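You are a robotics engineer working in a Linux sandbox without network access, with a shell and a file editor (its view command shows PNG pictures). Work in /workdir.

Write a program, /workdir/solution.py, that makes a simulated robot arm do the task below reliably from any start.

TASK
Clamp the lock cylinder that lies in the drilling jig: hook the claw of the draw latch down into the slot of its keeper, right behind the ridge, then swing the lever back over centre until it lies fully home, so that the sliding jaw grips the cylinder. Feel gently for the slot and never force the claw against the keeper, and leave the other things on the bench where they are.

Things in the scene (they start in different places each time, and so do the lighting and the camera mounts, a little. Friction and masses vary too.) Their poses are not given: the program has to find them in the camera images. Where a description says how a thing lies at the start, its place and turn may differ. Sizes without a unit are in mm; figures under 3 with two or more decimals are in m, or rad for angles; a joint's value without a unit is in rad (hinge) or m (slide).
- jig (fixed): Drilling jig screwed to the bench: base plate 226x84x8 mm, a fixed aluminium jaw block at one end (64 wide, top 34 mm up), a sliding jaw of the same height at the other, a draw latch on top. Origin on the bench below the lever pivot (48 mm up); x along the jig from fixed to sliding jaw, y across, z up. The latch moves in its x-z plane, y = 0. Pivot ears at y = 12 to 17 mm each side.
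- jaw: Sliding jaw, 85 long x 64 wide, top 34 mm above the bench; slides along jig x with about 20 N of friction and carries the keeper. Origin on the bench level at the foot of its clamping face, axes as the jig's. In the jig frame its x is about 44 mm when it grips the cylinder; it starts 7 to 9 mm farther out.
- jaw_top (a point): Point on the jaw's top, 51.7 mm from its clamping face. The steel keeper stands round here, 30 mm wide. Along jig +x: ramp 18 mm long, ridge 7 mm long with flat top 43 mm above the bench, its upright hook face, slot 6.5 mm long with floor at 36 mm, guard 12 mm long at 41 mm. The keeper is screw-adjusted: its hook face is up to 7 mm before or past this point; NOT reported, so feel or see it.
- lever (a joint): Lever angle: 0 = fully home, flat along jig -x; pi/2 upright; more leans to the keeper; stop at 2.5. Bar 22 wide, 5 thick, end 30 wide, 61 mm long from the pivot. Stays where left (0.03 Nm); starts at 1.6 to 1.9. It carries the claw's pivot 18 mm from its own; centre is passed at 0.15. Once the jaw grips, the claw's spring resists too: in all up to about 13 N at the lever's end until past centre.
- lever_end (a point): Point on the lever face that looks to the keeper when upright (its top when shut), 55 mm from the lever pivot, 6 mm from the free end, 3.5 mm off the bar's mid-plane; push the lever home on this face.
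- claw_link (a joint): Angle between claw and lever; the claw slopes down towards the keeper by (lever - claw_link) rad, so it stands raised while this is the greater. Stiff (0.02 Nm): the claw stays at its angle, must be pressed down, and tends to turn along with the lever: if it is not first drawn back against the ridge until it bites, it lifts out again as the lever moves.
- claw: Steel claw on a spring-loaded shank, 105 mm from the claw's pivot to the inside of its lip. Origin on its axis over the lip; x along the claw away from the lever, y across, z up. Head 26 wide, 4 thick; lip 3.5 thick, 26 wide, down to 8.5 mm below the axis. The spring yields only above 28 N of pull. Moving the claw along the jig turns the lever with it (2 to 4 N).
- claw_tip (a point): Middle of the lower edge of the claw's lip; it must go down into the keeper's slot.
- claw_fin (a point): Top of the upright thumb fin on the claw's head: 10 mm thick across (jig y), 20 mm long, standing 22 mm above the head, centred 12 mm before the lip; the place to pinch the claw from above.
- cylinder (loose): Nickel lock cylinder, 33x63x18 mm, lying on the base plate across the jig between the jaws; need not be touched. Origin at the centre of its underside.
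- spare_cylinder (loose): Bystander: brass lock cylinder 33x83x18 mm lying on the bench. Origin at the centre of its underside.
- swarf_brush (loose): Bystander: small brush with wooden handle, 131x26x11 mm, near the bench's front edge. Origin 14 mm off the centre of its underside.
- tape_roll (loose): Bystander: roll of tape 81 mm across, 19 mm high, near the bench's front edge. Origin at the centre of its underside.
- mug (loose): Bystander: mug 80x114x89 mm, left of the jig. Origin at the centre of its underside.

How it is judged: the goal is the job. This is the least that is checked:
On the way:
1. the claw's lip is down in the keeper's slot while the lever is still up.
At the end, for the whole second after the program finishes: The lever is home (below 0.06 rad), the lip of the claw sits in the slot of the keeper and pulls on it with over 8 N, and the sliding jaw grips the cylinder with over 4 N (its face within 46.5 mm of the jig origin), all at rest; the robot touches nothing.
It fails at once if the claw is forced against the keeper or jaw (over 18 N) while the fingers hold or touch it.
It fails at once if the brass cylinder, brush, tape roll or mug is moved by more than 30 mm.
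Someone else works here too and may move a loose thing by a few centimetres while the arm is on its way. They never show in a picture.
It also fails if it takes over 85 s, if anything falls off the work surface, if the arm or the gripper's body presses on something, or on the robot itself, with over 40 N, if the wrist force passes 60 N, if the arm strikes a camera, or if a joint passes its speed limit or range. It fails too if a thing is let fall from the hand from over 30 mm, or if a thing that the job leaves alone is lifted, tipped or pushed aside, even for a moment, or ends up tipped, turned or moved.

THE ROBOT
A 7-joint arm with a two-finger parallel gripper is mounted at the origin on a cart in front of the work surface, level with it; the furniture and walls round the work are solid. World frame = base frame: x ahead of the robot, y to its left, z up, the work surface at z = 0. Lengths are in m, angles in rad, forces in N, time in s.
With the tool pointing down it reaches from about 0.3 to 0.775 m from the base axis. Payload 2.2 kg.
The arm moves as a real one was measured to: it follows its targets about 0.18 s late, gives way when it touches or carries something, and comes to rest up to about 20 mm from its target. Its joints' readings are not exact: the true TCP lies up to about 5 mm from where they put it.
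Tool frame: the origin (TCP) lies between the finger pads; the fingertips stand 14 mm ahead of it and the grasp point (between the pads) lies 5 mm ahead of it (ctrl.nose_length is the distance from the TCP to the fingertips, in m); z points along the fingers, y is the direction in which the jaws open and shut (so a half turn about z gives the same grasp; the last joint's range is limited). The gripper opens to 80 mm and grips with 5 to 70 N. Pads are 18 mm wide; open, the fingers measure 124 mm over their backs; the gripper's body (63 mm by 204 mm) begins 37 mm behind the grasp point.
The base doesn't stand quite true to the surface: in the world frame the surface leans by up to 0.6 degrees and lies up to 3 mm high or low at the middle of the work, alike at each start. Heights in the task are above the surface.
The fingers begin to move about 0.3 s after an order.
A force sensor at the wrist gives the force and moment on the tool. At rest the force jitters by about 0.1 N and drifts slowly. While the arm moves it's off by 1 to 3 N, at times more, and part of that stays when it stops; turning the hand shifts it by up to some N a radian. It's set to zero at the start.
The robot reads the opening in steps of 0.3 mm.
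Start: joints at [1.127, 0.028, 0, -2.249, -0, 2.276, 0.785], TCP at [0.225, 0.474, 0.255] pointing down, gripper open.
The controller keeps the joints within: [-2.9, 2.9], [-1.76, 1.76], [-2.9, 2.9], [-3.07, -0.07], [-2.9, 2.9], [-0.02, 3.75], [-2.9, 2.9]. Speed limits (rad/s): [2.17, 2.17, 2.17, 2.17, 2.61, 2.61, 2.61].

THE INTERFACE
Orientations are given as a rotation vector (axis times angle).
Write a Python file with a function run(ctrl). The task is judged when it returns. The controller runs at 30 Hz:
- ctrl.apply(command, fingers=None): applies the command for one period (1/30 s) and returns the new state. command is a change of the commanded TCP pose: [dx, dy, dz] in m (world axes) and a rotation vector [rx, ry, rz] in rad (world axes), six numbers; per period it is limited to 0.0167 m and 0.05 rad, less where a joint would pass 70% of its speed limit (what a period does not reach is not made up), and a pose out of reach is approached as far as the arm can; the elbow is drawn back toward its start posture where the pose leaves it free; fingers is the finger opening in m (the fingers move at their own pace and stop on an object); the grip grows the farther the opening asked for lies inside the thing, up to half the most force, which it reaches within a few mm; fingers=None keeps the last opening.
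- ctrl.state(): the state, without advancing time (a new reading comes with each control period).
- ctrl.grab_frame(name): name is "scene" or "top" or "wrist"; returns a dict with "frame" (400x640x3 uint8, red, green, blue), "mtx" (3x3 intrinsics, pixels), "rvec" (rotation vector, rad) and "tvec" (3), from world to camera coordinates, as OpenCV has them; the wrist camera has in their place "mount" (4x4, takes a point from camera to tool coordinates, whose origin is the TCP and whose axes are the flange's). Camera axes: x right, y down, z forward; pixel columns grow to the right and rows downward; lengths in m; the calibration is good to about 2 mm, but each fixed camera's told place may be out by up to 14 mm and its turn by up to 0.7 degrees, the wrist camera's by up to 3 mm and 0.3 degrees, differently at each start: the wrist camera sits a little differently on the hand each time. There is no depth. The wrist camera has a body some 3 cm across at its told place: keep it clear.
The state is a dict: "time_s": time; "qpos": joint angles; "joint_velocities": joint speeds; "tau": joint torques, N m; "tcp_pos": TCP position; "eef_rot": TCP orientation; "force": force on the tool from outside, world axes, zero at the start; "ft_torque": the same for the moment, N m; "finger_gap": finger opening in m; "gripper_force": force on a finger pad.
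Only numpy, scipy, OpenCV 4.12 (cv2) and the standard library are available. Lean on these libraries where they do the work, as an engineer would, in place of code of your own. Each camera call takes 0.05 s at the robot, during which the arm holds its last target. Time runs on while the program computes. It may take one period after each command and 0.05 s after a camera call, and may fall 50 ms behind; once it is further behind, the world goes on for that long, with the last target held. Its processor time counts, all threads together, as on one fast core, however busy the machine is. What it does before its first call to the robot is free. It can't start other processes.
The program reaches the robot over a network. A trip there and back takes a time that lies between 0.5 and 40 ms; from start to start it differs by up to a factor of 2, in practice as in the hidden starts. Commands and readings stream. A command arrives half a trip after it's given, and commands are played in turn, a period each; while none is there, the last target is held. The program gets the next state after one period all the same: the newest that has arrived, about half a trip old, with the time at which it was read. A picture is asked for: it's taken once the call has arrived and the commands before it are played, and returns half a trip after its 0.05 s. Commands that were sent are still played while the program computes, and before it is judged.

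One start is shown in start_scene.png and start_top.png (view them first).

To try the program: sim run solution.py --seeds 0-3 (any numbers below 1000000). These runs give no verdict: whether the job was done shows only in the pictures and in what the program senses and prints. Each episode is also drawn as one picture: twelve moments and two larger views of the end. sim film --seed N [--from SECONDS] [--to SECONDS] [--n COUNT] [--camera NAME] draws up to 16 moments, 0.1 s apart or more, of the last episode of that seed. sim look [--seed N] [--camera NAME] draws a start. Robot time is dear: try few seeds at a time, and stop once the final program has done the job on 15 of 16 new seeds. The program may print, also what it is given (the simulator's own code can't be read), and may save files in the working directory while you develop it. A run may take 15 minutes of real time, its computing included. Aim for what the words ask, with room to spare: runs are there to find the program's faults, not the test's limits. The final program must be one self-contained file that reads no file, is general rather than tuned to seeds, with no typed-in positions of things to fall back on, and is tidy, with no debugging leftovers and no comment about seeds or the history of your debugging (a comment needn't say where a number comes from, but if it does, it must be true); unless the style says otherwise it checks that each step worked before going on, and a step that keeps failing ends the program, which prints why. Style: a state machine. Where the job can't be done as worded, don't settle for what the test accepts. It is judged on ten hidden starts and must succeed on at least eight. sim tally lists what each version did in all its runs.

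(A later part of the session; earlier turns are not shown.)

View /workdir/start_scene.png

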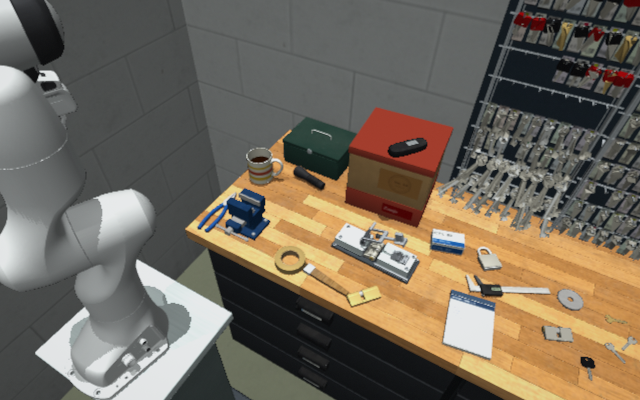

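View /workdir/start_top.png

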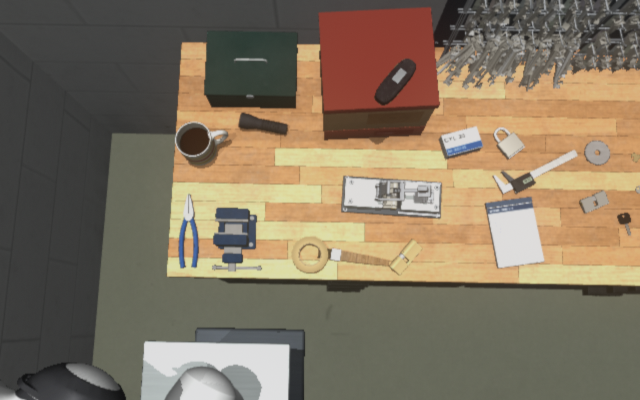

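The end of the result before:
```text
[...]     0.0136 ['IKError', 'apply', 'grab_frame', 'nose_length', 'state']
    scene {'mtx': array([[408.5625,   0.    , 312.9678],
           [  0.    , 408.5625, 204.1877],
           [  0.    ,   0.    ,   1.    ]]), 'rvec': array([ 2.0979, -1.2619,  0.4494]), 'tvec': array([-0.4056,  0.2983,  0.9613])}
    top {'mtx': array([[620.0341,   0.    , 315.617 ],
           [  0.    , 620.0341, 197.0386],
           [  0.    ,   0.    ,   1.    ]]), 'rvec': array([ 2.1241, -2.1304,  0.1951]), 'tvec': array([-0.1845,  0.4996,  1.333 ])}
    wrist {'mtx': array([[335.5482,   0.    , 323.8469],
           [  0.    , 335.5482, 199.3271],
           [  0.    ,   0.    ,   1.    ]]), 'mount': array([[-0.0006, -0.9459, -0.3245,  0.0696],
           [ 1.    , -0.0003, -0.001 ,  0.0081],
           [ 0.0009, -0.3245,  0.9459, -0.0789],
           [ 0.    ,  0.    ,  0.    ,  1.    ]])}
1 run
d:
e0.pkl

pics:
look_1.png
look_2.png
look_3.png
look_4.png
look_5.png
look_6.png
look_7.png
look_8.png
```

```bash
cd /workdir; cat > g.py <<'E'
import numpy as np,pickle,cv2
from scipy.spatial.transform import Rotation as R
np.set_printoptions(precision=4,suppress=True)
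F=pickle.load(open('d/e0.pkl','rb'))
def ray(f,uv):
    Rm=R.from_rotvec(f['rvec']).as_matrix(); c=-Rm.T@f['tvec']
    d=Rm.T@np.linalg.solve(f['mtx'],[*uv,1]);return c,d
def pl(f,uv,z):
    c,d=ray(f,uv);return c+d*(z-c[2])/d[2]
def tri(a,b):
    A=0;B=0
    for c,d in(a,b):
        d=d/np.linalg.norm(d);P=np.eye(3)-np.outer(d,d);A=A+P;B=B+P@c
    return np.linalg.solve(A,B)
t,s=F['top'],F['scene']
print(ray(t,(0,0))[0],ray(s,(0,0))[0])
for uv in[(361,195),(320,163),(411,196),(402,226),(310,191),(334,147),(436,142)]:print(uv,pl(t,uv,0))
print(tri(ray(t,(335,121)),ray(s,(985-640,1335-1200))))
print(tri(ray(t,(451,115)),ray(s,(1075-640,1359-1200))))
cv2.imwrite('m.png',np.hstack([cv2.resize(t['frame'][130:260,290:430,::-1],None,fx=5,fy=5,interpolation=cv2.INTER_CUBIC),cv2.resize(s['frame'][150:280,280:420,::-1],None,fx=5,fy=5,interpolation=cv2.INTER_CUBIC)]))
E
python3 g.py
```

View /workdir/m.png

```text
[ 0.2506 -0.1833  1.4015] [-0.1676 -0.5901  0.8951]
(361, 195) [ 0.5119 -0.2905  0.    ]
(320, 163) [ 0.5877 -0.1965  0.    ]
(411, 196) [ 0.5092 -0.4054  0.    ]
(402, 226) [ 0.4398 -0.3827  0.    ]
(310, 191) [ 0.5216 -0.1732  0.    ]
(334, 147) [ 0.626  -0.2293  0.    ]
(436, 142) [ 0.6374 -0.4678  0.    ]
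[ 0.6215 -0.2259  0.2191]
[ 0.6368 -0.4615  0.2137]
```

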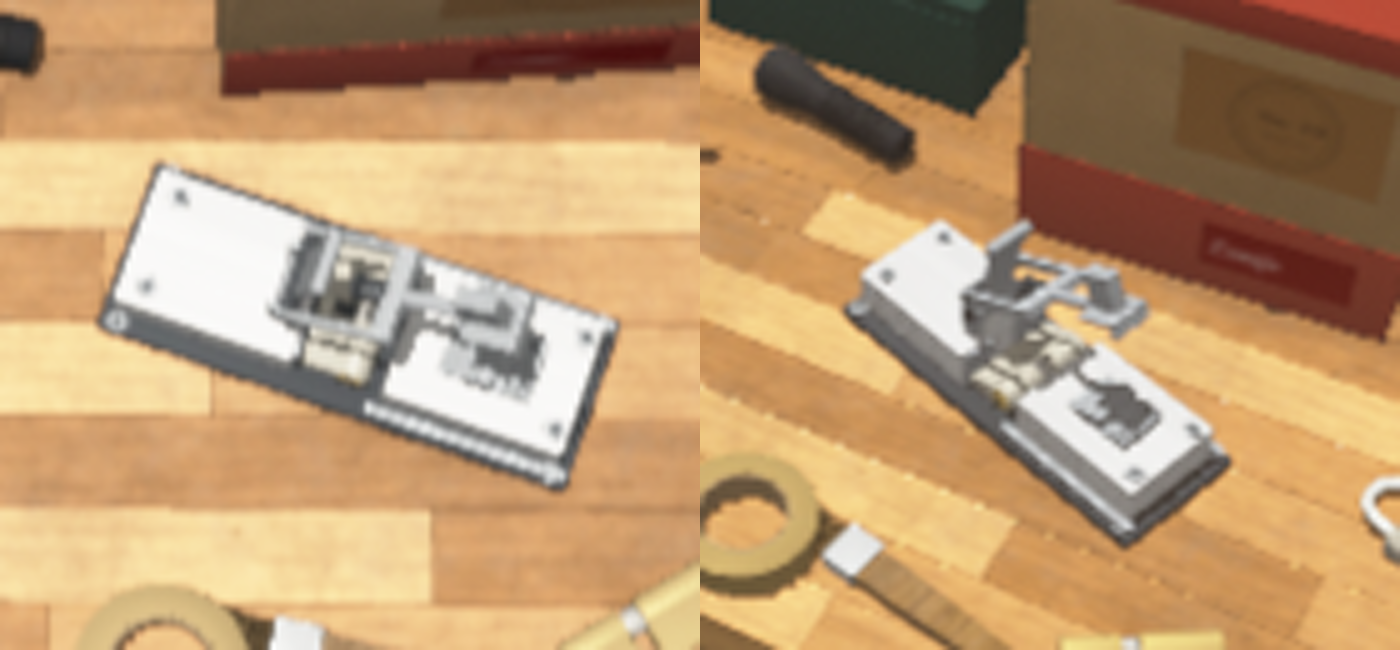

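```bash
cd /workdir; for s in $(seq 6 29); do sim look --seed $s --camera top; done >/dev/null; cat > st.py <<'E'
import numpy as np,pickle,cv2
from scipy.spatial.transform import Rotation as R
F=pickle.load(open('d/e0.pkl','rb'));t=F['top']
def coarse(f):
    res=0.002; xs=np.arange(0.25,0.8,res); ys=np.arange(-0.75,0.5,res)
    X,Y=np.meshgrid(xs,ys); P=np.stack([X,Y,np.full_like(X,0.025)],-1)
    q=(P@R.from_rotvec(f['rvec']).as_matrix().T+f['tvec'])@f['mtx'].T
    uv=(q[...,:2]/q[...,2:]).astype(np.float32)
    im=cv2.remap(f['frame'],uv,None,cv2.INTER_LINEAR).astype(np.float32)
    hi,lo=im.max(2),im.min(2)
    grey=np.clip((0.32-(hi-lo)/(hi+1))/0.12,0,1).astype(np.float32)
    bright=(lo/255).astype(np.float32)*grey
    g=np.arange(-70,71)*res; U,V=np.meshgrid(g,g); out=[]
    for yaw in np.radians(np.arange(0,180,3)):
        a=U*np.cos(yaw)+V*np.sin(yaw); b=-U*np.sin(yaw)+V*np.cos(yaw)
        inn=(abs(a)<.113)&(abs(b)<.042); ring=(abs(a)<.128)&(abs(b)<.057)&~inn
        k=(inn/inn.sum()-ring/ring.sum()).astype(np.float32)
        sc=cv2.filter2D(grey,-1,k); _,m,_,l=cv2.minMaxLoc(sc); out.append((m,xs[l[0]],ys[l[1]],np.degrees(yaw)-180))
    return max(out)
ref=cv2.cvtColor(t['frame'],cv2.COLOR_RGB2GRAY); sift=cv2.SIFT_create(); k0,d0=sift.detectAndCompute(ref,None)
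for s,i in enumerate(list(range(1,7))+list(range(9,33))):
    im=cv2.imread(f'pics/look_{i}.png')[...,::-1].copy()
    k,d=sift.detectAndCompute(cv2.cvtColor(im,cv2.COLOR_RGB2GRAY),None)
    m=[a for a,b in cv2.BFMatcher().knnMatch(d,d0,2) if a.distance<.75*b.distance]
    H,_=cv2.findHomography(np.float32([k[a.queryIdx].pt for a in m]),np.float32([k0[a.trainIdx].pt for a in m]),cv2.RANSAC,1.5)
    w=cv2.warpPerspective(im,H,(640,400)); r=coarse(dict(t,frame=w)); y=np.radians(r[3])
    print(s,np.round(r,3),'fin x %.3f lever x %.3f'%(r[1]+.065*np.cos(y),r[1]-.08*np.cos(y)))
E
python3 st.py
```

```text
0 [   0.94     0.508   -0.29  -111.   ] fin x 0.485 lever x 0.537
1 [  0.927   0.516  -0.346 -84.   ] fin x 0.523 lever x 0.508
2 [  0.941   0.48   -0.368 -84.   ] fin x 0.487 lever x 0.472
3 [  0.929   0.468  -0.28  -87.   ] fin x 0.471 lever x 0.464
4 [  0.828   0.52   -0.278 -72.   ] fin x 0.540 lever x 0.495
5 [  0.841   0.508  -0.206 -90.   ] fin x 0.508 lever x 0.508
6 [  0.892   0.48   -0.33  -90.   ] fin x 0.480 lever x 0.480
7 [   0.954    0.534   -0.22  -102.   ] fin x 0.520 lever x 0.551
8 [   0.873    0.51    -0.278 -108.   ] fin x 0.490 lever x 0.535
9 [  0.848   0.514  -0.278 -78.   ] fin x 0.528 lever x 0.497
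10 [   0.938    0.518   -0.418 -105.   ] fin x 0.501 lever x 0.539
11 [   0.942    0.51    -0.238 -108.   ] fin x 0.490 lever x 0.535
12 [  0.892   0.484  -0.276 -81.   ] fin x 0.494 lever x 0.471
13 [  0.953   0.514  -0.382 -81.   ] fin x 0.524 lever x 0.501
14 [  0.935   0.512  -0.292 -75.   ] fin x 0.529 lever x 0.491
15 [  0.765   0.51   -0.274 -69.   ] fin x 0.533 lever x 0.481
16 [  0.924   0.48   -0.238 -90.   ] fin x 0.480 lever x 0.480
17 [  0.907   0.506  -0.31  -96.   ] fin x 0.499 lever x 0.514
18 [  0.936   0.482  -0.29  -93.   ] fin x 0.479 lever x 0.486
19 [   0.93     0.486   -0.3   -105.   ] fin x 0.469 lever x 0.507
20 [  0.949   0.502  -0.33  -96.   ] fin x 0.495 lever x 0.510
21 [   0.936    0.512   -0.31  -108.   ] fin x 0.492 lever x 0.537
22 [   0.872    0.456   -0.266 -105.   ] fin x 0.439 lever x 0.477
23 [  0.934   0.512  -0.36  -87.   ] fin x 0.515 lever x 0.508
24 [  0.771   0.506  -0.23  -90.   ] fin x 0.506 lever x 0.506
25 [  0.934   0.496  -0.25  -99.   ] fin x 0.486 lever x 0.509
26 [  0.947   0.502  -0.304 -81.   ] fin x 0.512 lever x 0.489
27 [  0.939   0.478  -0.29  -75.   ] fin x 0.495 lever x 0.457
28 [   0.873    0.488   -0.24  -108.   ] fin x 0.468 lever x 0.513
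29 [  0.941   0.5    -0.31  -81.   ] fin x 0.510 lever x 0.487
```

```bash
cd /workdir; cat > e1.py <<'E'
import numpy as np, pickle, cv2, time
from scipy.spatial.transform import Rotation as R
def coarse(f):
    res=0.003; xs=np.arange(0.25,0.8,res); ys=np.arange(-0.75,0.5,res)
    X,Y=np.meshgrid(xs,ys); P=np.stack([X,Y,np.full_like(X,0.025)],-1)
    q=(P@R.from_rotvec(f['rvec']).as_matrix().T+f['tvec'])@f['mtx'].T
    uv=(q[...,:2]/q[...,2:]).astype(np.float32)
    im=cv2.remap(f['frame'],uv,None,cv2.INTER_LINEAR).astype(np.float32)
    hi,lo=im.max(2),im.min(2)
    grey=np.clip((0.32-(hi-lo)/(hi+1))/0.12,0,1).astype(np.float32)
    g=np.arange(-47,48)*res; U,V=np.meshgrid(g,g); out=[]
    for yaw in np.radians(np.arange(0,180,3)):
        a=U*np.cos(yaw)+V*np.sin(yaw); b=-U*np.sin(yaw)+V*np.cos(yaw)
        inn=(abs(a)<.113)&(abs(b)<.042); ring=(abs(a)<.128)&(abs(b)<.057)&~inn
        k=(inn/inn.sum()-ring/ring.sum()).astype(np.float32)
        sc=cv2.filter2D(grey,-1,k); _,m,_,l=cv2.minMaxLoc(sc); out.append((m,xs[l[0]],ys[l[1]],yaw-np.pi))
    return max(out)
def run(ctrl):
    np.set_printoptions(precision=4,suppress=True,linewidth=150)
    top=ctrl.grab_frame('top'); sc=ctrl.grab_frame('scene'); _,x,y,yaw=coarse(top); print(x,y,yaw,ctrl.state()['time_s'])
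    s=ctrl.state(); S=dict(p=s['tcp_pos'].copy(),r=R.from_rotvec(s['eef_rot']),s=s); log=[]; views=[]
    def step(p,r,f=None):
        s=ctrl.apply(np.r_[p-S['p'],(r*S['r'].inv()).as_rotvec()],f); S.update(p=p,r=r,s=s)
        log.append(np.r_[s['time_s'],p,s['tcp_pos'],(R.from_rotvec(s['eef_rot'])*r.inv()).as_rotvec(),s['force'],s['qpos']])
    def move(p,r,T,via=0):
        p0,r0=S['p'],S['r']; d=(r*r0.inv()).as_rotvec(); n=int(T*30)
        for i in range(1,n+1):
            u=i/n;u=u*u*(3-2*u); step(p0+(p-p0)*u+via*4*u*(1-u),R.from_rotvec(d*u)*r0)
    J=R.from_euler('z',yaw); o=np.array([x,y,0])-J.apply([.03,0,0]); down=R.from_euler('x',np.pi)
    def pose(p,rx=0,ry=0): return o+J.apply(p), J*R.from_euler('xy',[rx,ry])*down
    def snap():
        for i in range(30): step(S['p'],S['r'])
        f=ctrl.grab_frame('wrist'); s=ctrl.state(); views.append((f,s)); print(s['time_s'],s['tcp_pos']-S['p'],log[-1][7:13],s['qpos'])
    move(*pose([.03,-.04,.25]),3.5,np.array([.08,0,.03])); snap()
    for a in [([.03,-.04,.17],),([.06,-.04,.135],),([.06,-.085,.12],.5),([.05,-.095,.10],.8),([.03,-.10,.13],.6),([.09,-.035,.12],.2),([.09,-.035,.12],.2,.35)]:
        move(*pose(*a),1.5); snap()
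    pickle.dump((top,sc,views,np.array(log),o,yaw),open('/workdir/d/e1_%d.pkl'%(x*1000),'wb'))
E
sim run e1.py --seeds 4; ls d
```

```text
seed 4: ran (24.11 s, 0.16 s of it while the program computed)
  peaks (forces smoothed over 0.04 s; joint_speed as a share of its limit): {'wrist_N': 0.75, 'joint_speed': 0.42}
  printed:
    0.4990000000000002 -0.2699999999999996 -1.2566370614359172 0.275
    4.8417 [-0.0067  0.0045 -0.0017] [-0.0014  0.0102  0.0218  1.1489  1.2744 -0.0867] [-0.2301  0.0648 -0.3198 -2.2222  0.0186  2.2756  1.459 ]
    7.4083 [-0.0014  0.0017  0.    ] [-0.002   0.0148  0.015   1.2751  1.5521  0.3038] [-0.4135  0.2167 -0.1328 -2.2494  0.0309  2.4523  1.4597]
    9.975 [-0.0057  0.0074  0.0004] [ 0.0024  0.0093 -0.0167  0.9624  1.225   0.095 ] [-0.512   0.3238 -0.0654 -2.1985  0.0309  2.5123  1.4597]
    12.5417 [ 0.0019 -0.0003 -0.0035] [ 0.0047  0.0118 -0.0087  0.9462  1.3838  0.2858] [-1.0257  0.3254  0.3598 -2.3415  0.9435  2.768   0.4861]
    15.1083 [-0.0014  0.0014 -0.0014] [ 0.0017  0.0218 -0.0075  0.6732  0.9548  0.3098] [-1.1173  0.3627  0.3599 -2.3524  1.4792  2.5792 -0.0983]
    17.675 [ 0.0028 -0.0006 -0.0059] [-0.001  -0.011   0.0091  0.8723  1.2335  0.4169] [-0.9306  0.2341  0.2468 -2.4259  1.2883  2.6695  0.1566]
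    20.2333 [-0.0047  0.0048 -0.0004] [-0.0144 -0.0075  0.0105  1.0725  1.4865  0.2089] [-0.6179  0.3931  0.0034 -2.1803  0.3497  2.6823  1.1094]
    22.8 [-0.0052  0.0037 -0.0015] [-0.0251 -0.0028  0.0171  0.9569  1.1608  0.5024] [-0.796   0.4979  0.1155 -1.9478  0.3596  2.2355  1.1168]
seed 4 drawn, picture: /workdir/pics/film_2_4.png
1 run
e0.pkl
e1_499.pkl
```

```bash
cd /workdir; python3 -c "
import cv2,numpy as np,pickle
top,sc,V,log,o,yaw=pickle.load(open('d/e1_499.pkl','rb'))
I=[v[0]['frame'][...,::-1] for v in V]
cv2.imwrite('m.png',np.vstack([np.hstack(I[i:i+2]) for i in range(0,8,2)]))
np.set_printoptions(precision=1,suppress=True,linewidth=160)
for l in log[95:290:3]: print('%.2f'%l[0],l[1:4]*1e3,(l[4:7]-l[1:4])*1e3,l[7:10]*1e3,l[10:13])
"
```

View /workdir/m.png

```text
3.48 [ 462.6 -266.6  252.5] [-8.  30.1  3.7] [ -3.    7.4 113.5] [ 1.4  0.8 -0.7]
3.58 [ 461.7 -275.2  251.1] [-8.1 24.2  2.8] [-3.3  8.7 94.5] [1.7 1.3 0.8]
3.67 [ 461.2 -280.5  250.3] [-8.6 17.4  1.7] [-3.9 10.1 73.9] [ 0.   0.9 -0.8]
3.77 [ 461.  -282.4  250. ] [-9.2 10.2  0.4] [-4.7 11.4 52.1] [0.8 1.1 0.4]
3.88 [ 461.  -282.4  250. ] [-9.3  4.8 -0.6] [-5.6 12.4 35.2] [ 0.6  1.4 -0.6]
3.98 [ 461.  -282.4  250. ] [-8.9  2.9 -1.2] [-6.4 13.1 27.8] [0.8 0.8 0. ]
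4.08 [ 461.  -282.4  250. ] [-8.1  3.2 -1.3] [-6.1 12.9 25.2] [ 0.9  1.6 -0.3]
4.17 [ 461.  -282.4  250. ] [-7.4  3.9 -1.3] [-5.5 12.3 24.3] [0.9 1.  0.1]
4.28 [ 461.  -282.4  250. ] [-7.   4.4 -1.3] [-4.8 11.8 23.8] [ 1.2  1.5 -0.1]
4.38 [ 461.  -282.4  250. ] [-6.9  4.4 -1.4] [-4.1 11.5 23.3] [1.1 1.4 0.2]
4.47 [ 461.  -282.4  250. ] [-6.9  4.3 -1.5] [-3.4 11.2 22.8] [0.9 1.4 0. ]
4.58 [ 461.  -282.4  250. ] [-6.9  4.3 -1.6] [-2.7 10.9 22.4] [0.9 1.4 0.1]
4.67 [ 461.  -282.4  250. ] [-6.8  4.3 -1.6] [-2.1 10.6 22.1] [1.  1.4 0.1]
4.78 [ 461.  -282.4  250. ] [-6.7  4.4 -1.7] [-1.4 10.2 21.8] [ 1.1  1.3 -0.1]
4.94 [ 461.  -282.4  249. ] [-6.6  4.5 -0.7] [-0.5  9.8 21.3] [1.1 1.4 0.2]
5.04 [ 461.  -282.4  246.1] [-6.6  4.5  2.1] [-0.1  9.7 21.2] [ 1.   1.5 -0.1]
5.14 [ 461.  -282.4  241.7] [-6.5  4.6  6.2] [ 0.4  9.6 21.2] [1.1 1.8 0. ]
5.24 [ 461.  -282.4  236. ] [-6.1  4.3 10.6] [-0.2  9.2 21.2] [ 1.4  1.6 -0.2]
5.34 [ 461.  -282.4  229.3] [-5.4  3.7 14.1] [-1.7  9.5 21.1] [0.5 1.2 0.2]
5.44 [ 461.  -282.4  221.8] [-4.4  2.8 16.6] [-3.8 10.7 21.2] [0.3 1.5 0.1]
5.54 [ 461.  -282.4  214. ] [-3.3  1.9 18. ] [-6.1 12.6 21.4] [ 1.   1.3 -0.7]
5.64 [ 461.  -282.4  206. ] [-2.6  1.2 18.3] [-8.3 14.6 21.8] [1.4 2.2 0.3]
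5.74 [ 461.  -282.4  198.2] [-2.3  1.  17.8] [-9.5 15.9 21.2] [1.9 0.9 0.7]
5.84 [ 461.  -282.4  190.7] [-2.2  1.  16.9] [-9.9 16.7 20. ] [0.5 1.4 0.2]
5.94 [ 461.  -282.4  184. ] [-2.1  1.1 15.6] [-10.1  17.3  18.8] [ 1.   1.2 -0.4]
6.04 [ 461.  -282.4  178.3] [-2.1  1.1 13.8] [-10.2  17.7  17.6] [ 1.4  1.3 -0.5]
6.14 [ 461.  -282.4  173.9] [-2.1  1.1 11.5] [-10.3  18.1  16.8] [ 1.2  1.5 -1. ]
6.24 [ 461.  -282.4  171. ] [-2.1  1.1  8.6] [-10.3  18.5  16.2] [ 0.7  1.4 -0. ]
6.34 [ 461.  -282.4  170. ] [-2.   1.1  5.1] [-10.3  19.   16.1] [ 0.6  1.3 -0.4]
6.44 [ 461.  -282.4  170. ] [-1.9  1.   2.1] [-9.9 19.4 16.2] [ 0.9  1.4 -0.4]
6.54 [ 461.  -282.4  170. ] [-1.9  1.   0.8] [-9.  19.4 16.1] [ 1.3  1.5 -0.1]
6.64 [ 461.  -282.4  170. ] [-1.8  1.1  0.6] [-8.1 18.7 15.9] [1.  1.5 0.1]
6.74 [ 461.  -282.4  170. ] [-1.7  1.1  0.5] [-7.2 18.  15.7] [1.  1.5 0.3]
6.84 [ 461.  -282.4  170. ] [-1.7  1.2  0.4] [-6.2 17.4 15.6] [ 1.3  1.5 -0.1]
6.94 [ 461.  -282.4  170. ] [-1.6  1.3  0.4] [-5.3 16.9 15.5] [1.2 1.5 0.3]
7.04 [ 461.  -282.4  170. ] [-1.6  1.4  0.3] [-4.4 16.3 15.4] [1.1 1.3 0.2]
7.14 [ 461.  -282.4  170. ] [-1.5  1.5  0.2] [-3.6 15.8 15.3] [1.2 1.3 0.1]
7.24 [ 461.  -282.4  170. ] [-1.5  1.5  0.1] [-2.8 15.3 15.1] [1.2 1.3 0.1]
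7.34 [ 461.  -282.4  170. ] [-1.4  1.6  0.1] [-2.  14.8 15. ] [1.3 1.6 0.3]
7.51 [ 461.1 -282.7  169.6] [-1.5  2.1  0.4] [-0.8 14.1 14.8] [ 1.2  1.6 -0.1]
7.61 [ 461.4 -283.7  168.3] [-1.8  3.1  1.7] [-0.4 13.7 14.7] [1.1 1.6 0.1]
7.71 [ 461.9 -285.3  166.4] [-2.3  4.5  3.6] [-0.  13.  14.3] [1.3 1.5 0.3]
7.81 [ 462.6 -287.4  163.9] [-3.   6.   5.9] [ 0.1 11.9 13.2] [ 1.4  1.4 -0.1]
7.91 [ 463.4 -289.8  160.9] [-4.   7.4  7.6] [-0.2 11.  11.3] [1.2 2.1 0.2]
8.01 [ 464.2 -292.4  157.7] [-5.3  8.7  8.4] [-0.5 10.4  8.9] [1.  1.9 0.3]
8.11 [ 465.1 -295.2  154.2] [-6.7 10.   8.6] [-0.9 10.3  6.1] [ 0.7  1.3 -0.1]
8.21 [ 466.1 -298.1  150.8] [-8.2 11.2  8.3] [-1.3 10.4  3.1] [ 1.5  1.2 -0.1]
8.31 [ 467.  -300.8  147.3] [-9.3 12.   8. ] [-1.7 10.7  0.1] [1.4 1.8 0.3]
8.41 [ 467.8 -303.5  144.1] [-9.6 12.2  7.8] [-2.1 11.  -2.9] [ 0.   1.5 -0. ]
8.51 [ 468.6 -305.9  141.1] [-9.4 12.   7.4] [-2.5 11.3 -5.8] [ 0.2  1.6 -0.4]
8.61 [ 469.3 -307.9  138.6] [-9.1 11.5  6.7] [-2.8 11.6 -8.6] [ 0.9  1.  -0.2]
8.71 [ 469.8 -309.5  136.7] [-8.7 10.7  5.6] [ -3.  12. -11.] [1.  1.7 0.1]
8.81 [ 470.1 -310.5  135.4] [-8.2  9.8  4.2] [ -2.9  12.3 -13.1] [1.1 1.3 0.1]
8.91 [ 470.2 -310.9  135. ] [-7.6  8.6  2.5] [ -2.7  12.6 -14.7] [1.3 1.8 0.1]
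9.01 [ 470.2 -310.9  135. ] [-7.   7.5  1.1] [ -2.2  12.7 -15.8] [ 1.   1.2 -0.3]
9.11 [ 470.2 -310.9  135. ] [-6.6  7.1  0.4] [ -1.6  12.6 -16.2] [1.1 1.3 0.3]
9.21 [ 470.2 -310.9  135. ] [-6.2  7.   0.3] [ -1.2  12.1 -16.2] [1.  1.6 0.5]
9.31 [ 470.2 -310.9  135. ] [-6.   7.1  0.5] [ -0.7  11.4 -16.2] [0.9 1.4 0.2]
9.41 [ 470.2 -310.9  135. ] [-5.8  7.2  0.5] [ -0.2  10.9 -16.2] [1.  1.6 0.2]
9.51 [ 470.2 -310.9  135. ] [-5.8  7.2  0.5] [  0.3  10.5 -16.2] [0.9 1.4 0.3]
9.61 [ 470.2 -310.9  135. ] [-5.8  7.3  0.5] [  0.9  10.2 -16.4] [1.  1.2 0.1]
9.71 [ 470.2 -310.9  135. ] [-5.7  7.3  0.4] [  1.4   9.9 -16.5] [1.1 1.2 0.3]
9.81 [ 470.2 -310.9  135. ] [-5.7  7.3  0.4] [  1.9   9.6 -16.6] [1.3 1.2 0.1]
9.91 [ 470.2 -310.9  135. ] [-5.7  7.4  0.4] [  2.4   9.3 -16.7] [1.  1.2 0.1]
10.07 [ 469.7 -311.1  134.8] [-5.1  7.6  0.6] [  1.2  14.9 -16.9] [1.  1.3 0.1]
```

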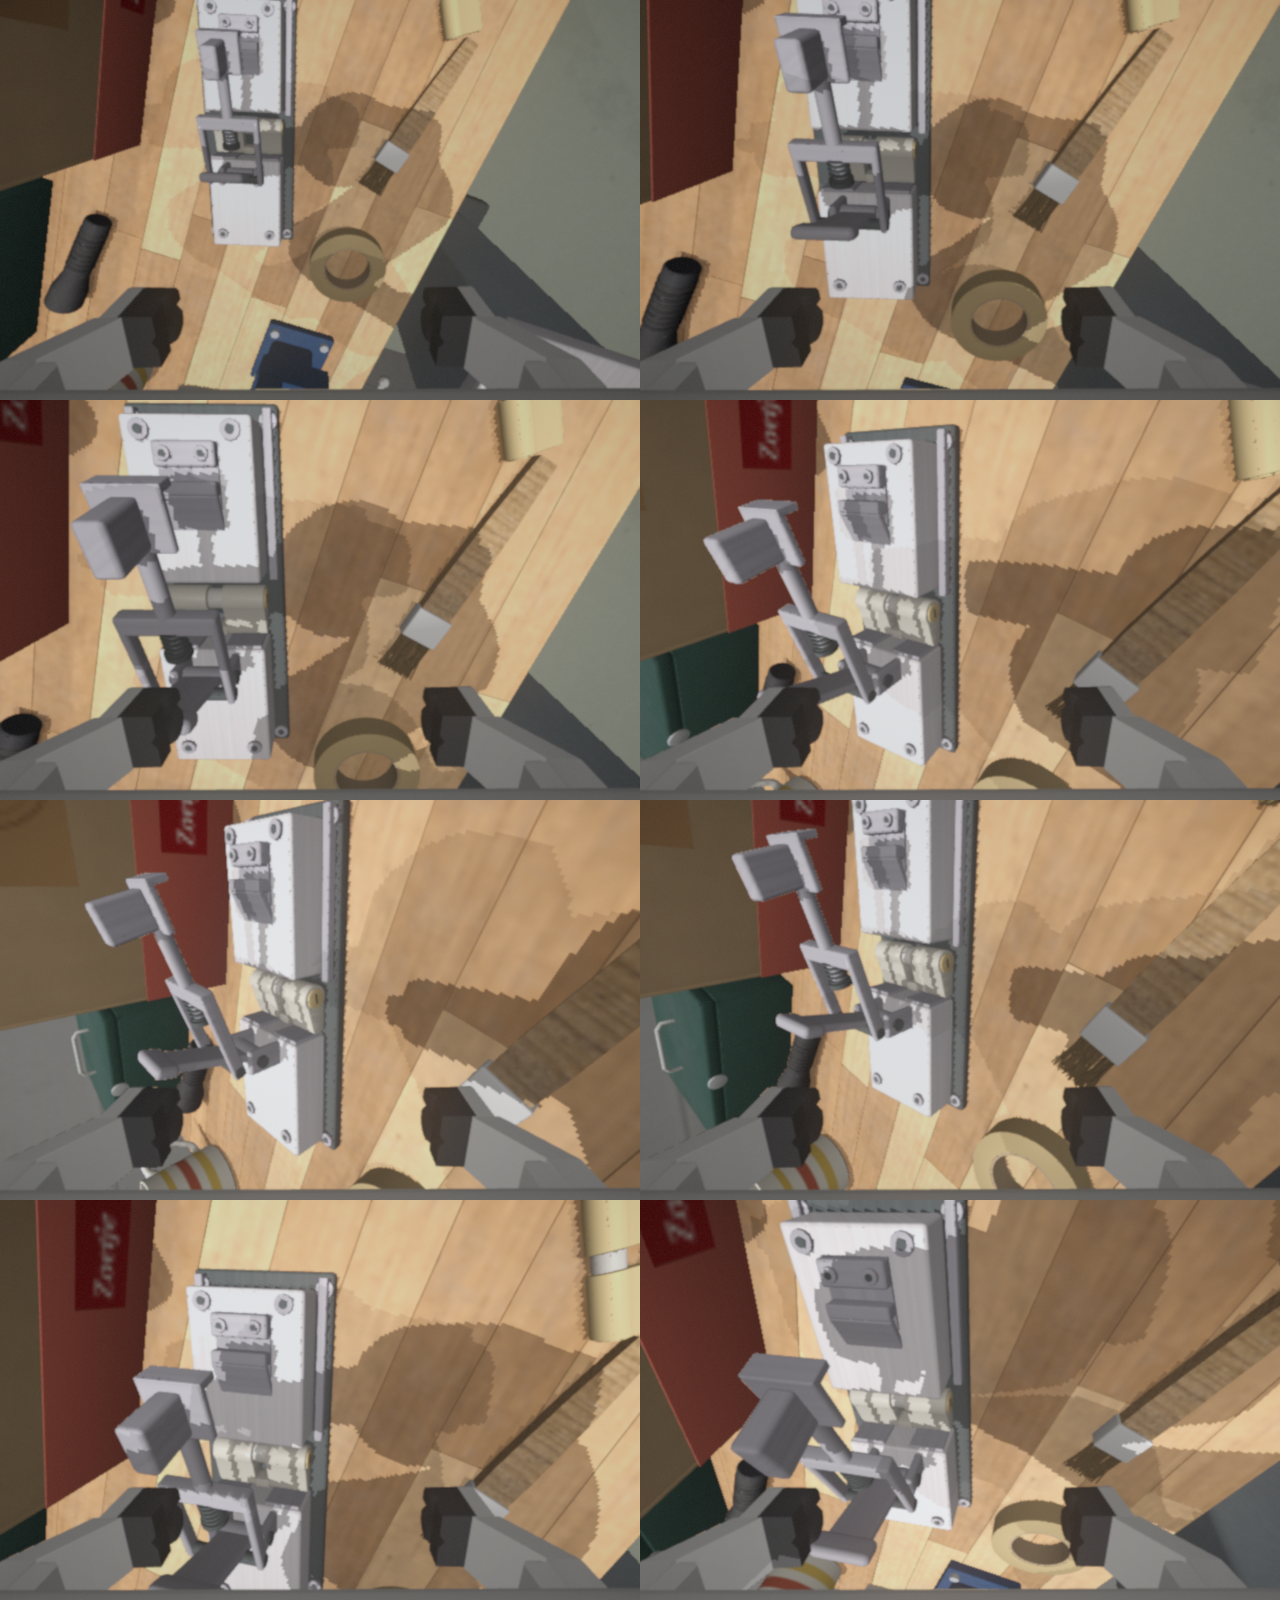

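```bash
cd /workdir; python3 -c "
import cv2,numpy as np,pickle
top,sc,V,log,o,yaw=pickle.load(open('d/e1_499.pkl','rb'))
def z(i,x0):
    im=cv2.resize(V[i][0]['frame'][:,x0:x0+280,::-1],None,fx=3,fy=3,interpolation=cv2.INTER_CUBIC)
    return im
cv2.imwrite('m.png',np.hstack([z(2,40),z(3,50)]))
cv2.imwrite('m2.png',np.hstack([z(4,75),z(7,80)]))
"
```

View /workdir/m.png

View /workdir/m2.png

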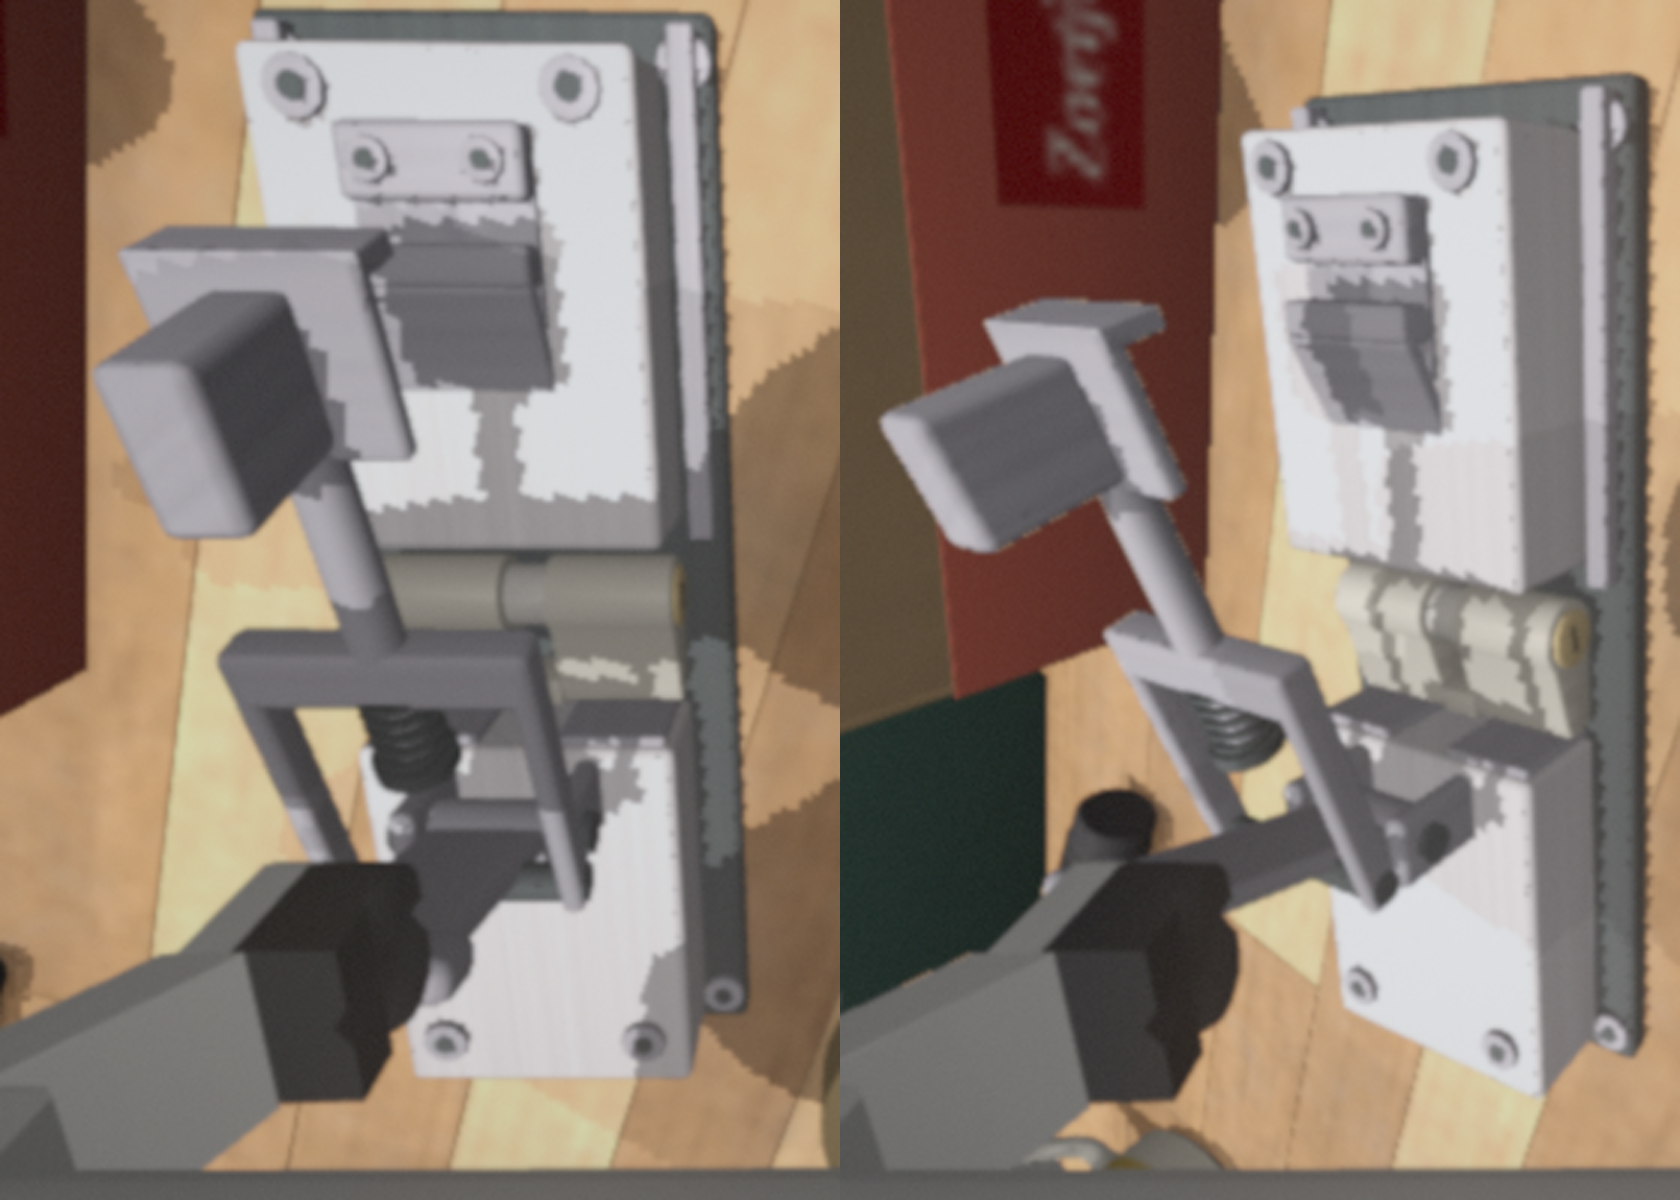

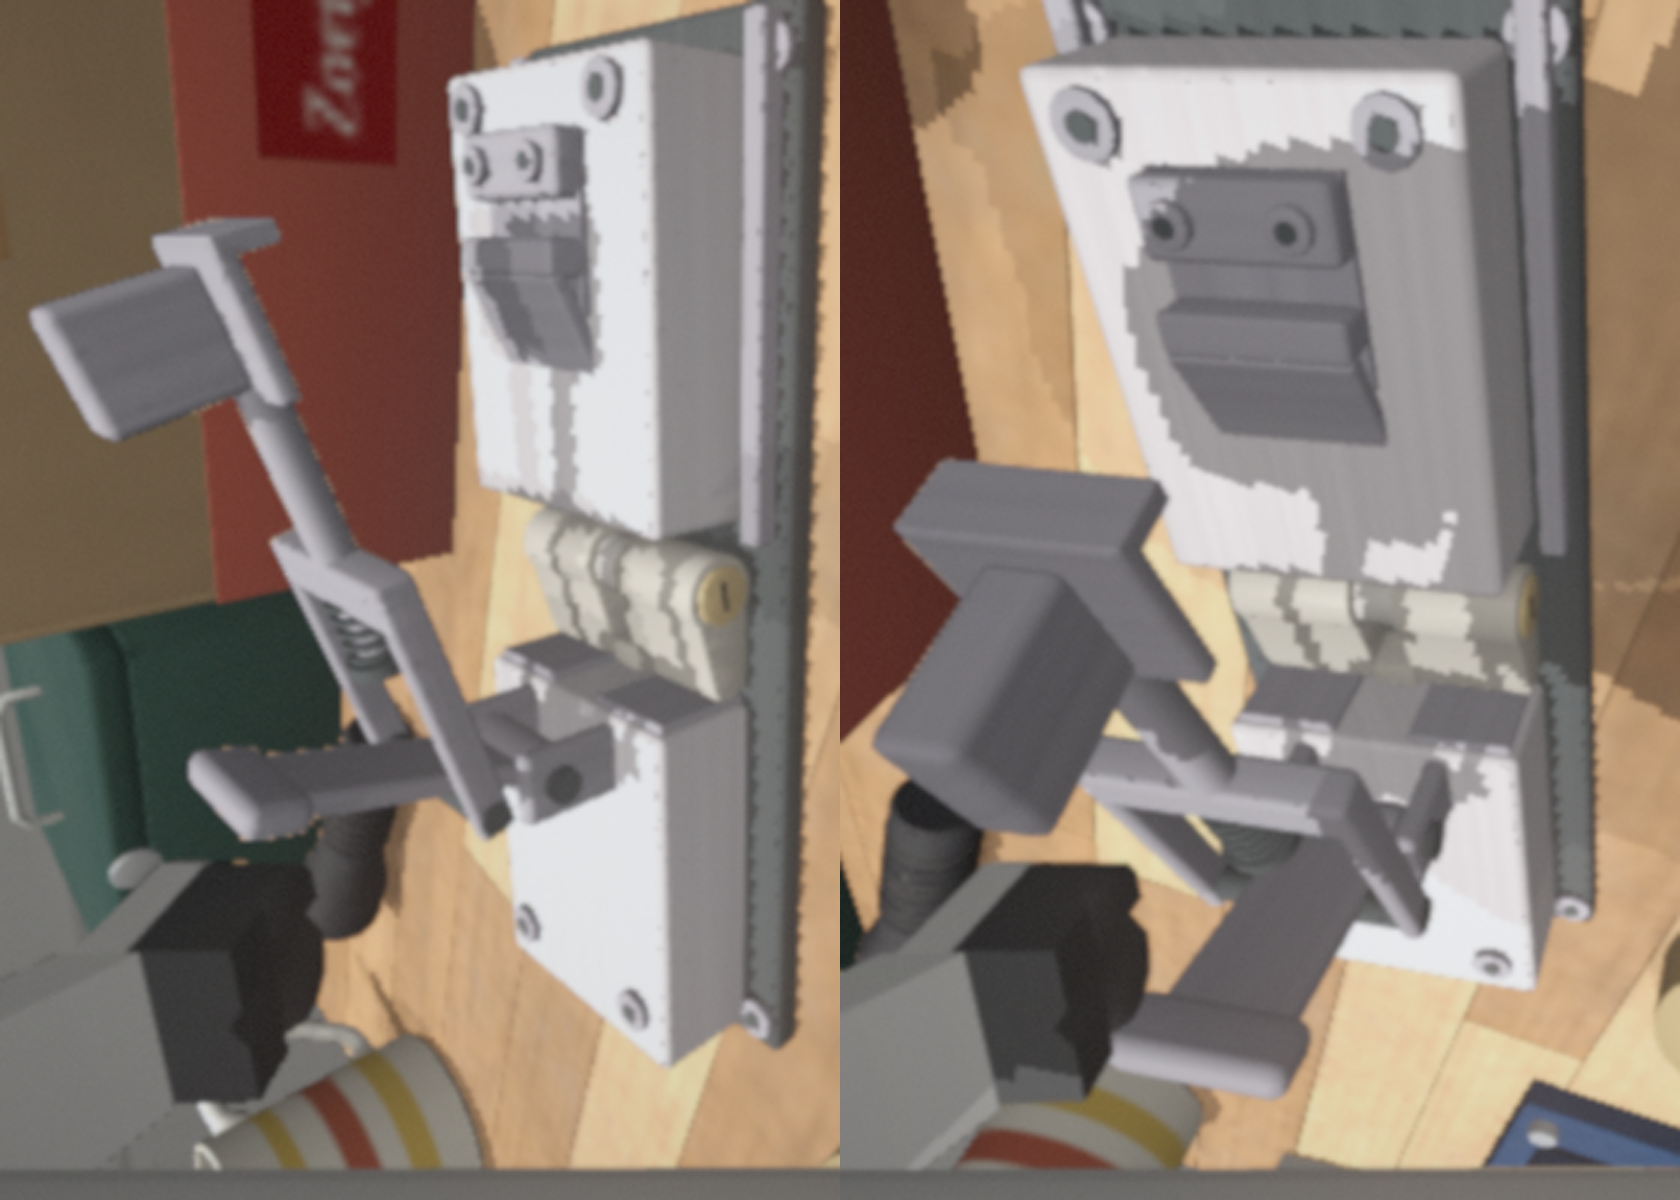

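```bash
cd /workdir; cat > ba.py <<'E'
import cv2,numpy as np,pickle
from scipy.spatial.transform import Rotation as R
from scipy.optimize import least_squares
np.set_printoptions(precision=1,suppress=True,linewidth=160)
top,sc,V,log,o,yaw=pickle.load(open('d/e1_499.pkl','rb'))
N=None
P=dict(jsL=[(291,85),(1267,166),(461,109),(1080,126)],jsR=[(568,86),(1447,160),(595,87),(1383,135)],
gsL=[(364,158),(1294,229),(469,165),(1162,227)],gsR=[(482,159),(1368,229),(523,160),(1285,233)],
fsL=[(445,1043),(1357,986),(523,922),N],fsR=[(642,1043),(1496,1049),(628,1010),(1491,964)],
bs=[(723,995),(1607,1033),(750,1020),(1570,909)],jfR=[(630,44),(1505,119),(648,40),(1460,68)],jfL=[(237,43),(1241,134),(447,80),(1020,68)],
jnR=[(660,547),(1520,590),(660,538),(1500,592)],feR=[(692,1076),(1541,1095),(670,1065),(1535,990)],feL=[(416,1076),(1343,1010),(518,942),N],
fnR=[(674,750),(1535,780),(665,737),(1514,757)],ykR=[(527,655),(1303,668),(392,585),(1345,790)],ykL=[(219,658),(1104,634),(272,545),N],
hdL=[(120,251),(984,320),(152,238),(893,527)],hdR=[(357,252),(1102,333),(212,240),(1120,552)],lipR=[(390,235),(1163,310),(278,222),(1165,487)],
hnR=[(414,455),(1186,490),(298,398),(1215,665)],finL=[(95,368),(880,418),(30,312),(873,742)],cp=[(578,890),(1385,888),(494,812),N],lp=[N,(1435,840),(563,782),N],
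box=[(87,668),(1045,673),(453,552),N],boxlid=[N,(957,697),(219,602),N],ridgeR=[(530,245),(1418,305),(560,240),(1352,320)],rampR=[(553,389),(1440,430),(592,370),(1386,443)],
baseFR=[(716,17),(1645,78),N,N],baseNR=[(747,1010),(1640,1052),(790,1045),(1594,918)],lev=[N,N,(250,838),(1285,1095)],ykN=[(520,706),(1280,722),(372,632),(1325,835)])
vs=[2,3,4,7];x0=[40,50-280,75,80-280]
def cam(i):
    f,s=V[i];T=np.eye(4);T[:3,:3]=R.from_rotvec(s['eef_rot']).as_matrix();T[:3,3]=s['tcp_pos'];return T@f['mount']
C=[cam(i) for i in vs];K=V[0][0]['mtx']
obs=[(j,k,np.array([(p[0]+.5)/3-.5+x0[k],(p[1]+.5)/3-.5])) for j,n in enumerate(P) for k,p in enumerate(P[n]) if p]
def res(x):
    X=x[24:].reshape(-1,3);r=[]
    for j,k,uv in obs:
        d=x[6*k:6*k+6];q=R.from_rotvec(d[3:]).apply(C[k][:3,:3].T@(X[j]-C[k][:3,3]))+d[:3];q=K@q;r+=list(q[:2]/q[2]-uv)
    return np.r_[r,x[:24]/np.tile([.002]*3+[.005]*3,4)]
s=least_squares(res,np.r_[np.zeros(24),np.tile([.5,-.27,.04],len(P))],loss='soft_l1',x_scale=.001)
X=dict(zip(P,s.x[24:].reshape(-1,3)*1e3));print(s.x[:24].reshape(4,6)*1e3,np.std(s.fun))
ex=X['jsL']+X['jsR']-X['fsL']-X['fsR'];ex/=np.linalg.norm(ex);ey=X['jsL']-X['jsR']+X['fsL']-X['fsR'];ey-=ex*(ex@ey);ey/=np.linalg.norm(ey);M=np.array([ex,ey,np.cross(ex,ey)])
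print(M*100);c=(X['fsL']+X['fsR'])/2
off=np.array([(M@(X['lp']-c))[0],0,(M@(X['jnR']-c))[2]-34])
for n in X:print(n,M@(X[n]-c)-off,X[n])
E
python3 ba.py
```

```text
[[ 0.1  1.1 -1.3  6.4 -1.2  2. ]
 [ 1.3 -0.9  0.2 -2.6 -8.5 -2. ]
 [-0.  -1.   0.9 -8.6  1.4  2.9]
 [-0.1  0.8  0.2  3.   2.9  4.7]] 3.6346033177981676
[[ 28.8 -95.8  -0.4]
 [ 95.8  28.8  -1.2]
 [  1.2  -0.  100. ]]
jsL [128.5  22.1  38.2] [ 569.1 -369.5   33.5]
jsR [128.4 -22.1  38.5] [ 526.8 -382.2   34.3]
gsL [117.3   9.1  45. ] [ 553.6 -362.5   40.4]
gsR [117.3  -9.2  45.1] [ 536.  -367.8   40.8]
fsL [-62.5  21.9  38.5] [ 513.9 -186.7   34.5]
fsR [-62.5 -21.9  38.2] [ 472.  -199.3   34.7]
bs [-71.7 -36.4  12.7] [ 455.1 -194.6    9.5]
jfR [135.2 -31.5  34.1] [ 519.7 -391.3   30. ]
jfL [134.9  31.   35.4] [ 579.5 -373.    30.6]
jnR [ 51.1 -31.3  34. ] [ 495.7 -310.8   30.2]
feR [-74.5 -31.9  35. ] [ 458.9 -190.6   31.7]
feL [-75.9  31.4  35.1] [ 519.2 -171.1   31.1]
fnR [  8.7 -31.6  33.6] [ 483.1 -270.3   30. ]
ykR [ 49.9 -21.   82.1] [ 505.8 -306.7   78.2]
ykL [49.7 20.6 86.5] [ 545.6 -294.5   82.1]
hdL [103.9  12.2 100.5] [ 553.4 -348.8   96. ]
hdR [103.6 -13.4 100. ] [ 528.7 -355.9   95.8]
lipR [105.8 -13.5  90.7] [ 529.1 -358.    86.4]
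hnR [ 80.1 -12.6  90.6] [ 522.7 -333.2   86.4]
finL [ 93.7   3.2 120.2] [ 542.  -341.6  115.8]
cp [ -0.8 -20.3  67.2] [ 491.7 -258.    63.4]
lp [  0.  -19.   50.5] [ 493.  -258.3   46.8]
box [ 12.2 107.    5.4] [ 616.5 -233.6    0.2]
boxlid [ 13.7 102.7  74.5] [ 613.7 -236.3   69.3]
ridgeR [104.4 -15.1  41.8] [ 526.6 -357.1   37.6]
rampR [ 81.  -14.6  35.9] [ 520.2 -334.6   31.8]
baseFR [144.4 -41.7   4.6] [ 512.3 -403.1    0.6]
baseNR [-82.6 -41.3   4.7] [ 447.2 -185.6    1.5]
lev [ 10.9 -15.2 108.7] [ 500.4 -267.7  104.9]
ykN [ 42.4 -19.8  85.4] [ 504.8 -299.1   81.5]
```

```bash
cd /workdir; cat > e2.py <<'E'
import numpy as np, pickle, cv2, time
from collections import deque
from scipy.spatial.transform import Rotation as R
E
sed -n '/^def coarse/,/return max/p' e1.py >> e2.py; cat >> e2.py <<'E'
def run(ctrl):
    np.set_printoptions(precision=4,suppress=True,linewidth=150)
    top=ctrl.grab_frame('top'); w0=ctrl.grab_frame('wrist'); _,x,y,yaw=coarse(top); print(x,y,yaw,ctrl.state()['time_s'])
    s=ctrl.state(); r=R.from_rotvec(s['eef_rot']); S=dict(p=s['tcp_pos'].copy(),r=r,pc=s['tcp_pos'].copy(),rc=r,s=s,I=np.zeros(6),kp=0,ki=0); log=[]; views=[]
    H=deque([(S['p'],r)]*6,6)
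    def step(p,r,f=None):
        s=S['s']; e=np.r_[H[0][0]-s['tcp_pos'],(H[0][1]*R.from_rotvec(s['eef_rot']).inv()).as_rotvec()]; H.append((p,r))
        S['I']+=S['ki']*e/30*np.array([1,1,1,.5,.5,.5]); u=S['I']+S['kp']*e*np.array([1,1,1,.5,.5,.5])
        pc=p+u[:3]; rc=R.from_rotvec(u[3:])*r
        s=ctrl.apply(np.r_[pc-S['pc'],(rc*S['rc'].inv()).as_rotvec()],f); S.update(p=p,r=r,pc=pc,rc=rc,s=s)
        log.append(np.r_[s['time_s'],p,s['tcp_pos'],e,u,s['force'],s['qpos']])
    def move(p,r,T,via=0):
        p0,r0=S['p'],S['r']; d=(r*r0.inv()).as_rotvec(); n=int(T*30)
        for i in range(1,n+1):
            u=i/n;u=u*u*(3-2*u); step(p0+(p-p0)*u+via*4*u*(1-u),R.from_rotvec(d*u)*r0)
    J=R.from_euler('z',yaw); o=np.array([x,y,0])-J.apply([.03,0,0]); down=R.from_matrix([[0,1,0],[1,0,0],[0,0,-1]])
    def pose(p,rx=0,ry=0):
        r=J*R.from_euler('xy',[rx,ry])*down
        return o+J.apply(p)-r.apply(w0['mount'][:3,3]), r
    def snap(n=24):
        for i in range(n): step(S['p'],S['r'])
        f=ctrl.grab_frame('wrist'); s=ctrl.state(); views.append((f,s)); print(s['time_s'],log[-1][7:13],s['qpos'])
    move(*pose([.03,-.03,.29],.44),3.2,np.array([.08,0,.03])); S.update(kp=.8,ki=3); snap()
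    for a in [([.03,-.09,.23],.62),([.12,-.04,.25],.44,.3)]:
        move(*pose(*a),1.2); snap(30)
    if x*1000%2<2 and TEST:
      for kp,ki in[(.8,3),(1.5,5)]:
        S.update(kp=kp,ki=ki)
        for d in[[.01,0,0],[0,0,-.015],[-.01,0,0],[0,0,.015]]:
            move(S['p']+J.apply(d),S['r'],.8)
            for i in range(24): step(S['p'],S['r'])
      for i in range(50): step(S['p'],S['r'],0)
      snap(1)
    pickle.dump((top,w0,views,np.array(log),o,yaw),open('/workdir/d/e2_%d_%d.pkl'%(x*1000,-y*1000),'wb'))
TEST=True
E
sim run e2.py --seeds 0; sed -i 's/TEST=True/TEST=False/' e2.py; sim run e2.py --seeds 2,4,7,10; ls d
```

```text
seed 0: ran (24.73 s, 0.15 s of it while the program computed)
  peaks (forces smoothed over 0.04 s; joint_speed as a share of its limit): {'wrist_N': 0.86, 'joint_speed': 0.7}
  printed:
    0.5080000000000002 -0.2909999999999996 -1.9373154697137058 0.275
    4.3417 [-0.0016  0.0015  0.0016 -0.0017 -0.0014  0.0004] [-0.1021  0.1074 -0.336  -2.5253  0.6689  3.0427  0.0656]
    6.6 [-0.0011  0.0017 -0.0005 -0.0001 -0.0113  0.0025] [-0.0051  0.2443 -0.4113 -2.4014  2.35    3.0039 -1.5509]
    8.8667 [-0.0017 -0.0008 -0.0004 -0.0095  0.0064 -0.007 ] [-0.424   0.1917 -0.2271 -2.3896  1.1866  2.6691 -0.4852]
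    23.4333 [-0.0002 -0.0002 -0.0001  0.0006 -0.0004  0.0003] [-0.8085  0.1844  0.1645 -2.4053  1.1033  2.7413 -0.4353]
seed 0 drawn, picture: /workdir/pics/film_3_0.png
1 run
seed 2: ran (10.16 s, 0.14 s of it while the program computed)
  peaks (forces smoothed over 0.04 s; joint_speed as a share of its limit): {'wrist_N': 1.05, 'joint_speed': 0.69}
  printed:
    0.4840000000000002 -0.36299999999999966 -1.4660765716752366 0.2583
    4.325 [-0.0011 -0.0015  0.0057  0.0012 -0.0125 -0.0147] [-0.0245  0.2374 -0.7101 -2.3014  0.9812  2.574  -0.8593]
    6.5917 [-0.0005  0.0008 -0.     -0.0069  0.01    0.0059] [-0.5996  0.276  -0.1981 -2.3578  1.4437  2.6102 -1.3973]
    8.8583 [-0.0009  0.0005  0.0019 -0.0129  0.0015 -0.0067] [-0.8643  0.4193 -0.0416 -2.0013  0.7459  2.2565 -0.6894]
seed 4: ran (10.18 s, 0.16 s of it while the program computed)
  peaks (forces smoothed over 0.04 s; joint_speed as a share of its limit): {'wrist_N': 0.87, 'joint_speed': 0.56}
  printed:
    0.4990000000000002 -0.2699999999999996 -1.2566370614359172 0.275
    4.3417 [-0.0001  0.001   0.0055 -0.0058 -0.0099 -0.0031] [ 0.0919  0.1357 -0.6913 -2.4078  0.9257  2.5982 -0.9071]
    6.6083 [-0.0004  0.0006  0.0019 -0.0092  0.0057  0.004 ] [-0.4535  0.2198 -0.2322 -2.4438  1.4131  2.5713 -1.47  ]
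    8.875 [-0.0022  0.0009  0.0016 -0.0106 -0.0001 -0.0058] [-0.7113  0.3588 -0.0645 -2.0908  0.7399  2.2427 -0.7687]
seed 7: ran (10.18 s, 0.17 s of it while the program computed)
  peaks (forces smoothed over 0.04 s; joint_speed as a share of its limit): {'wrist_N': 0.91, 'joint_speed': 0.7}
  printed:
    0.5290000000000002 -0.21899999999999953 -1.7278759594743862 0.2833
    4.35 [-0.0009  0.0009  0.0023 -0.0028 -0.0031  0.0047] [ 0.0869  0.0781 -0.4011 -2.5475  0.8029  3.0122 -0.139 ]
    6.6167 [-0.003  -0.0002 -0.0008  0.0029 -0.0023  0.0007] [ 0.0317  0.1998 -0.3503 -2.4576  2.2641  2.9549 -1.5777]
    8.8833 [-0.0016  0.      0.0002 -0.0109  0.0055 -0.0049] [-0.3507  0.1825 -0.2036 -2.3958  1.1346  2.62   -0.5369]
seed 10: ran (10.17 s, 0.15 s of it while the program computed)
  peaks (forces smoothed over 0.04 s; joint_speed as a share of its limit): {'wrist_N': 0.95, 'joint_speed': 0.7}
  printed:
    0.5110000000000002 -0.4049999999999997 -1.832595714594046 0.275
    4.3417 [-0.0021  0.0005  0.0044 -0.0044 -0.0055 -0.0078] [-0.245   0.2844 -0.4256 -2.2387  0.894   2.7873 -0.4013]
    6.6 [ 0.0004 -0.0003 -0.0002  0.0012 -0.0023  0.0012] [-0.5999  0.3302 -0.062  -2.274   1.7552  2.8964 -1.2929]
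    8.8667 [-0.001   0.0009  0.0022 -0.0113  0.0025 -0.0049] [-0.8423  0.403  -0.0208 -2.0552  0.8831  2.4779 -0.4562]
seed 2 drawn, picture: /workdir/pics/film_7_2.png
seed 4 drawn, picture: /workdir/pics/film_7_4.png
seed 7 drawn, picture: /workdir/pics/film_7_7.png
seed 10 drawn, picture: /workdir/pics/film_7_10.png
4 run
e0.pkl
e1_499.pkl
e2_484_362.pkl
e2_499_269.pkl
e2_508_290.pkl
e2_511_404.pkl
e2_529_218.pkl
```

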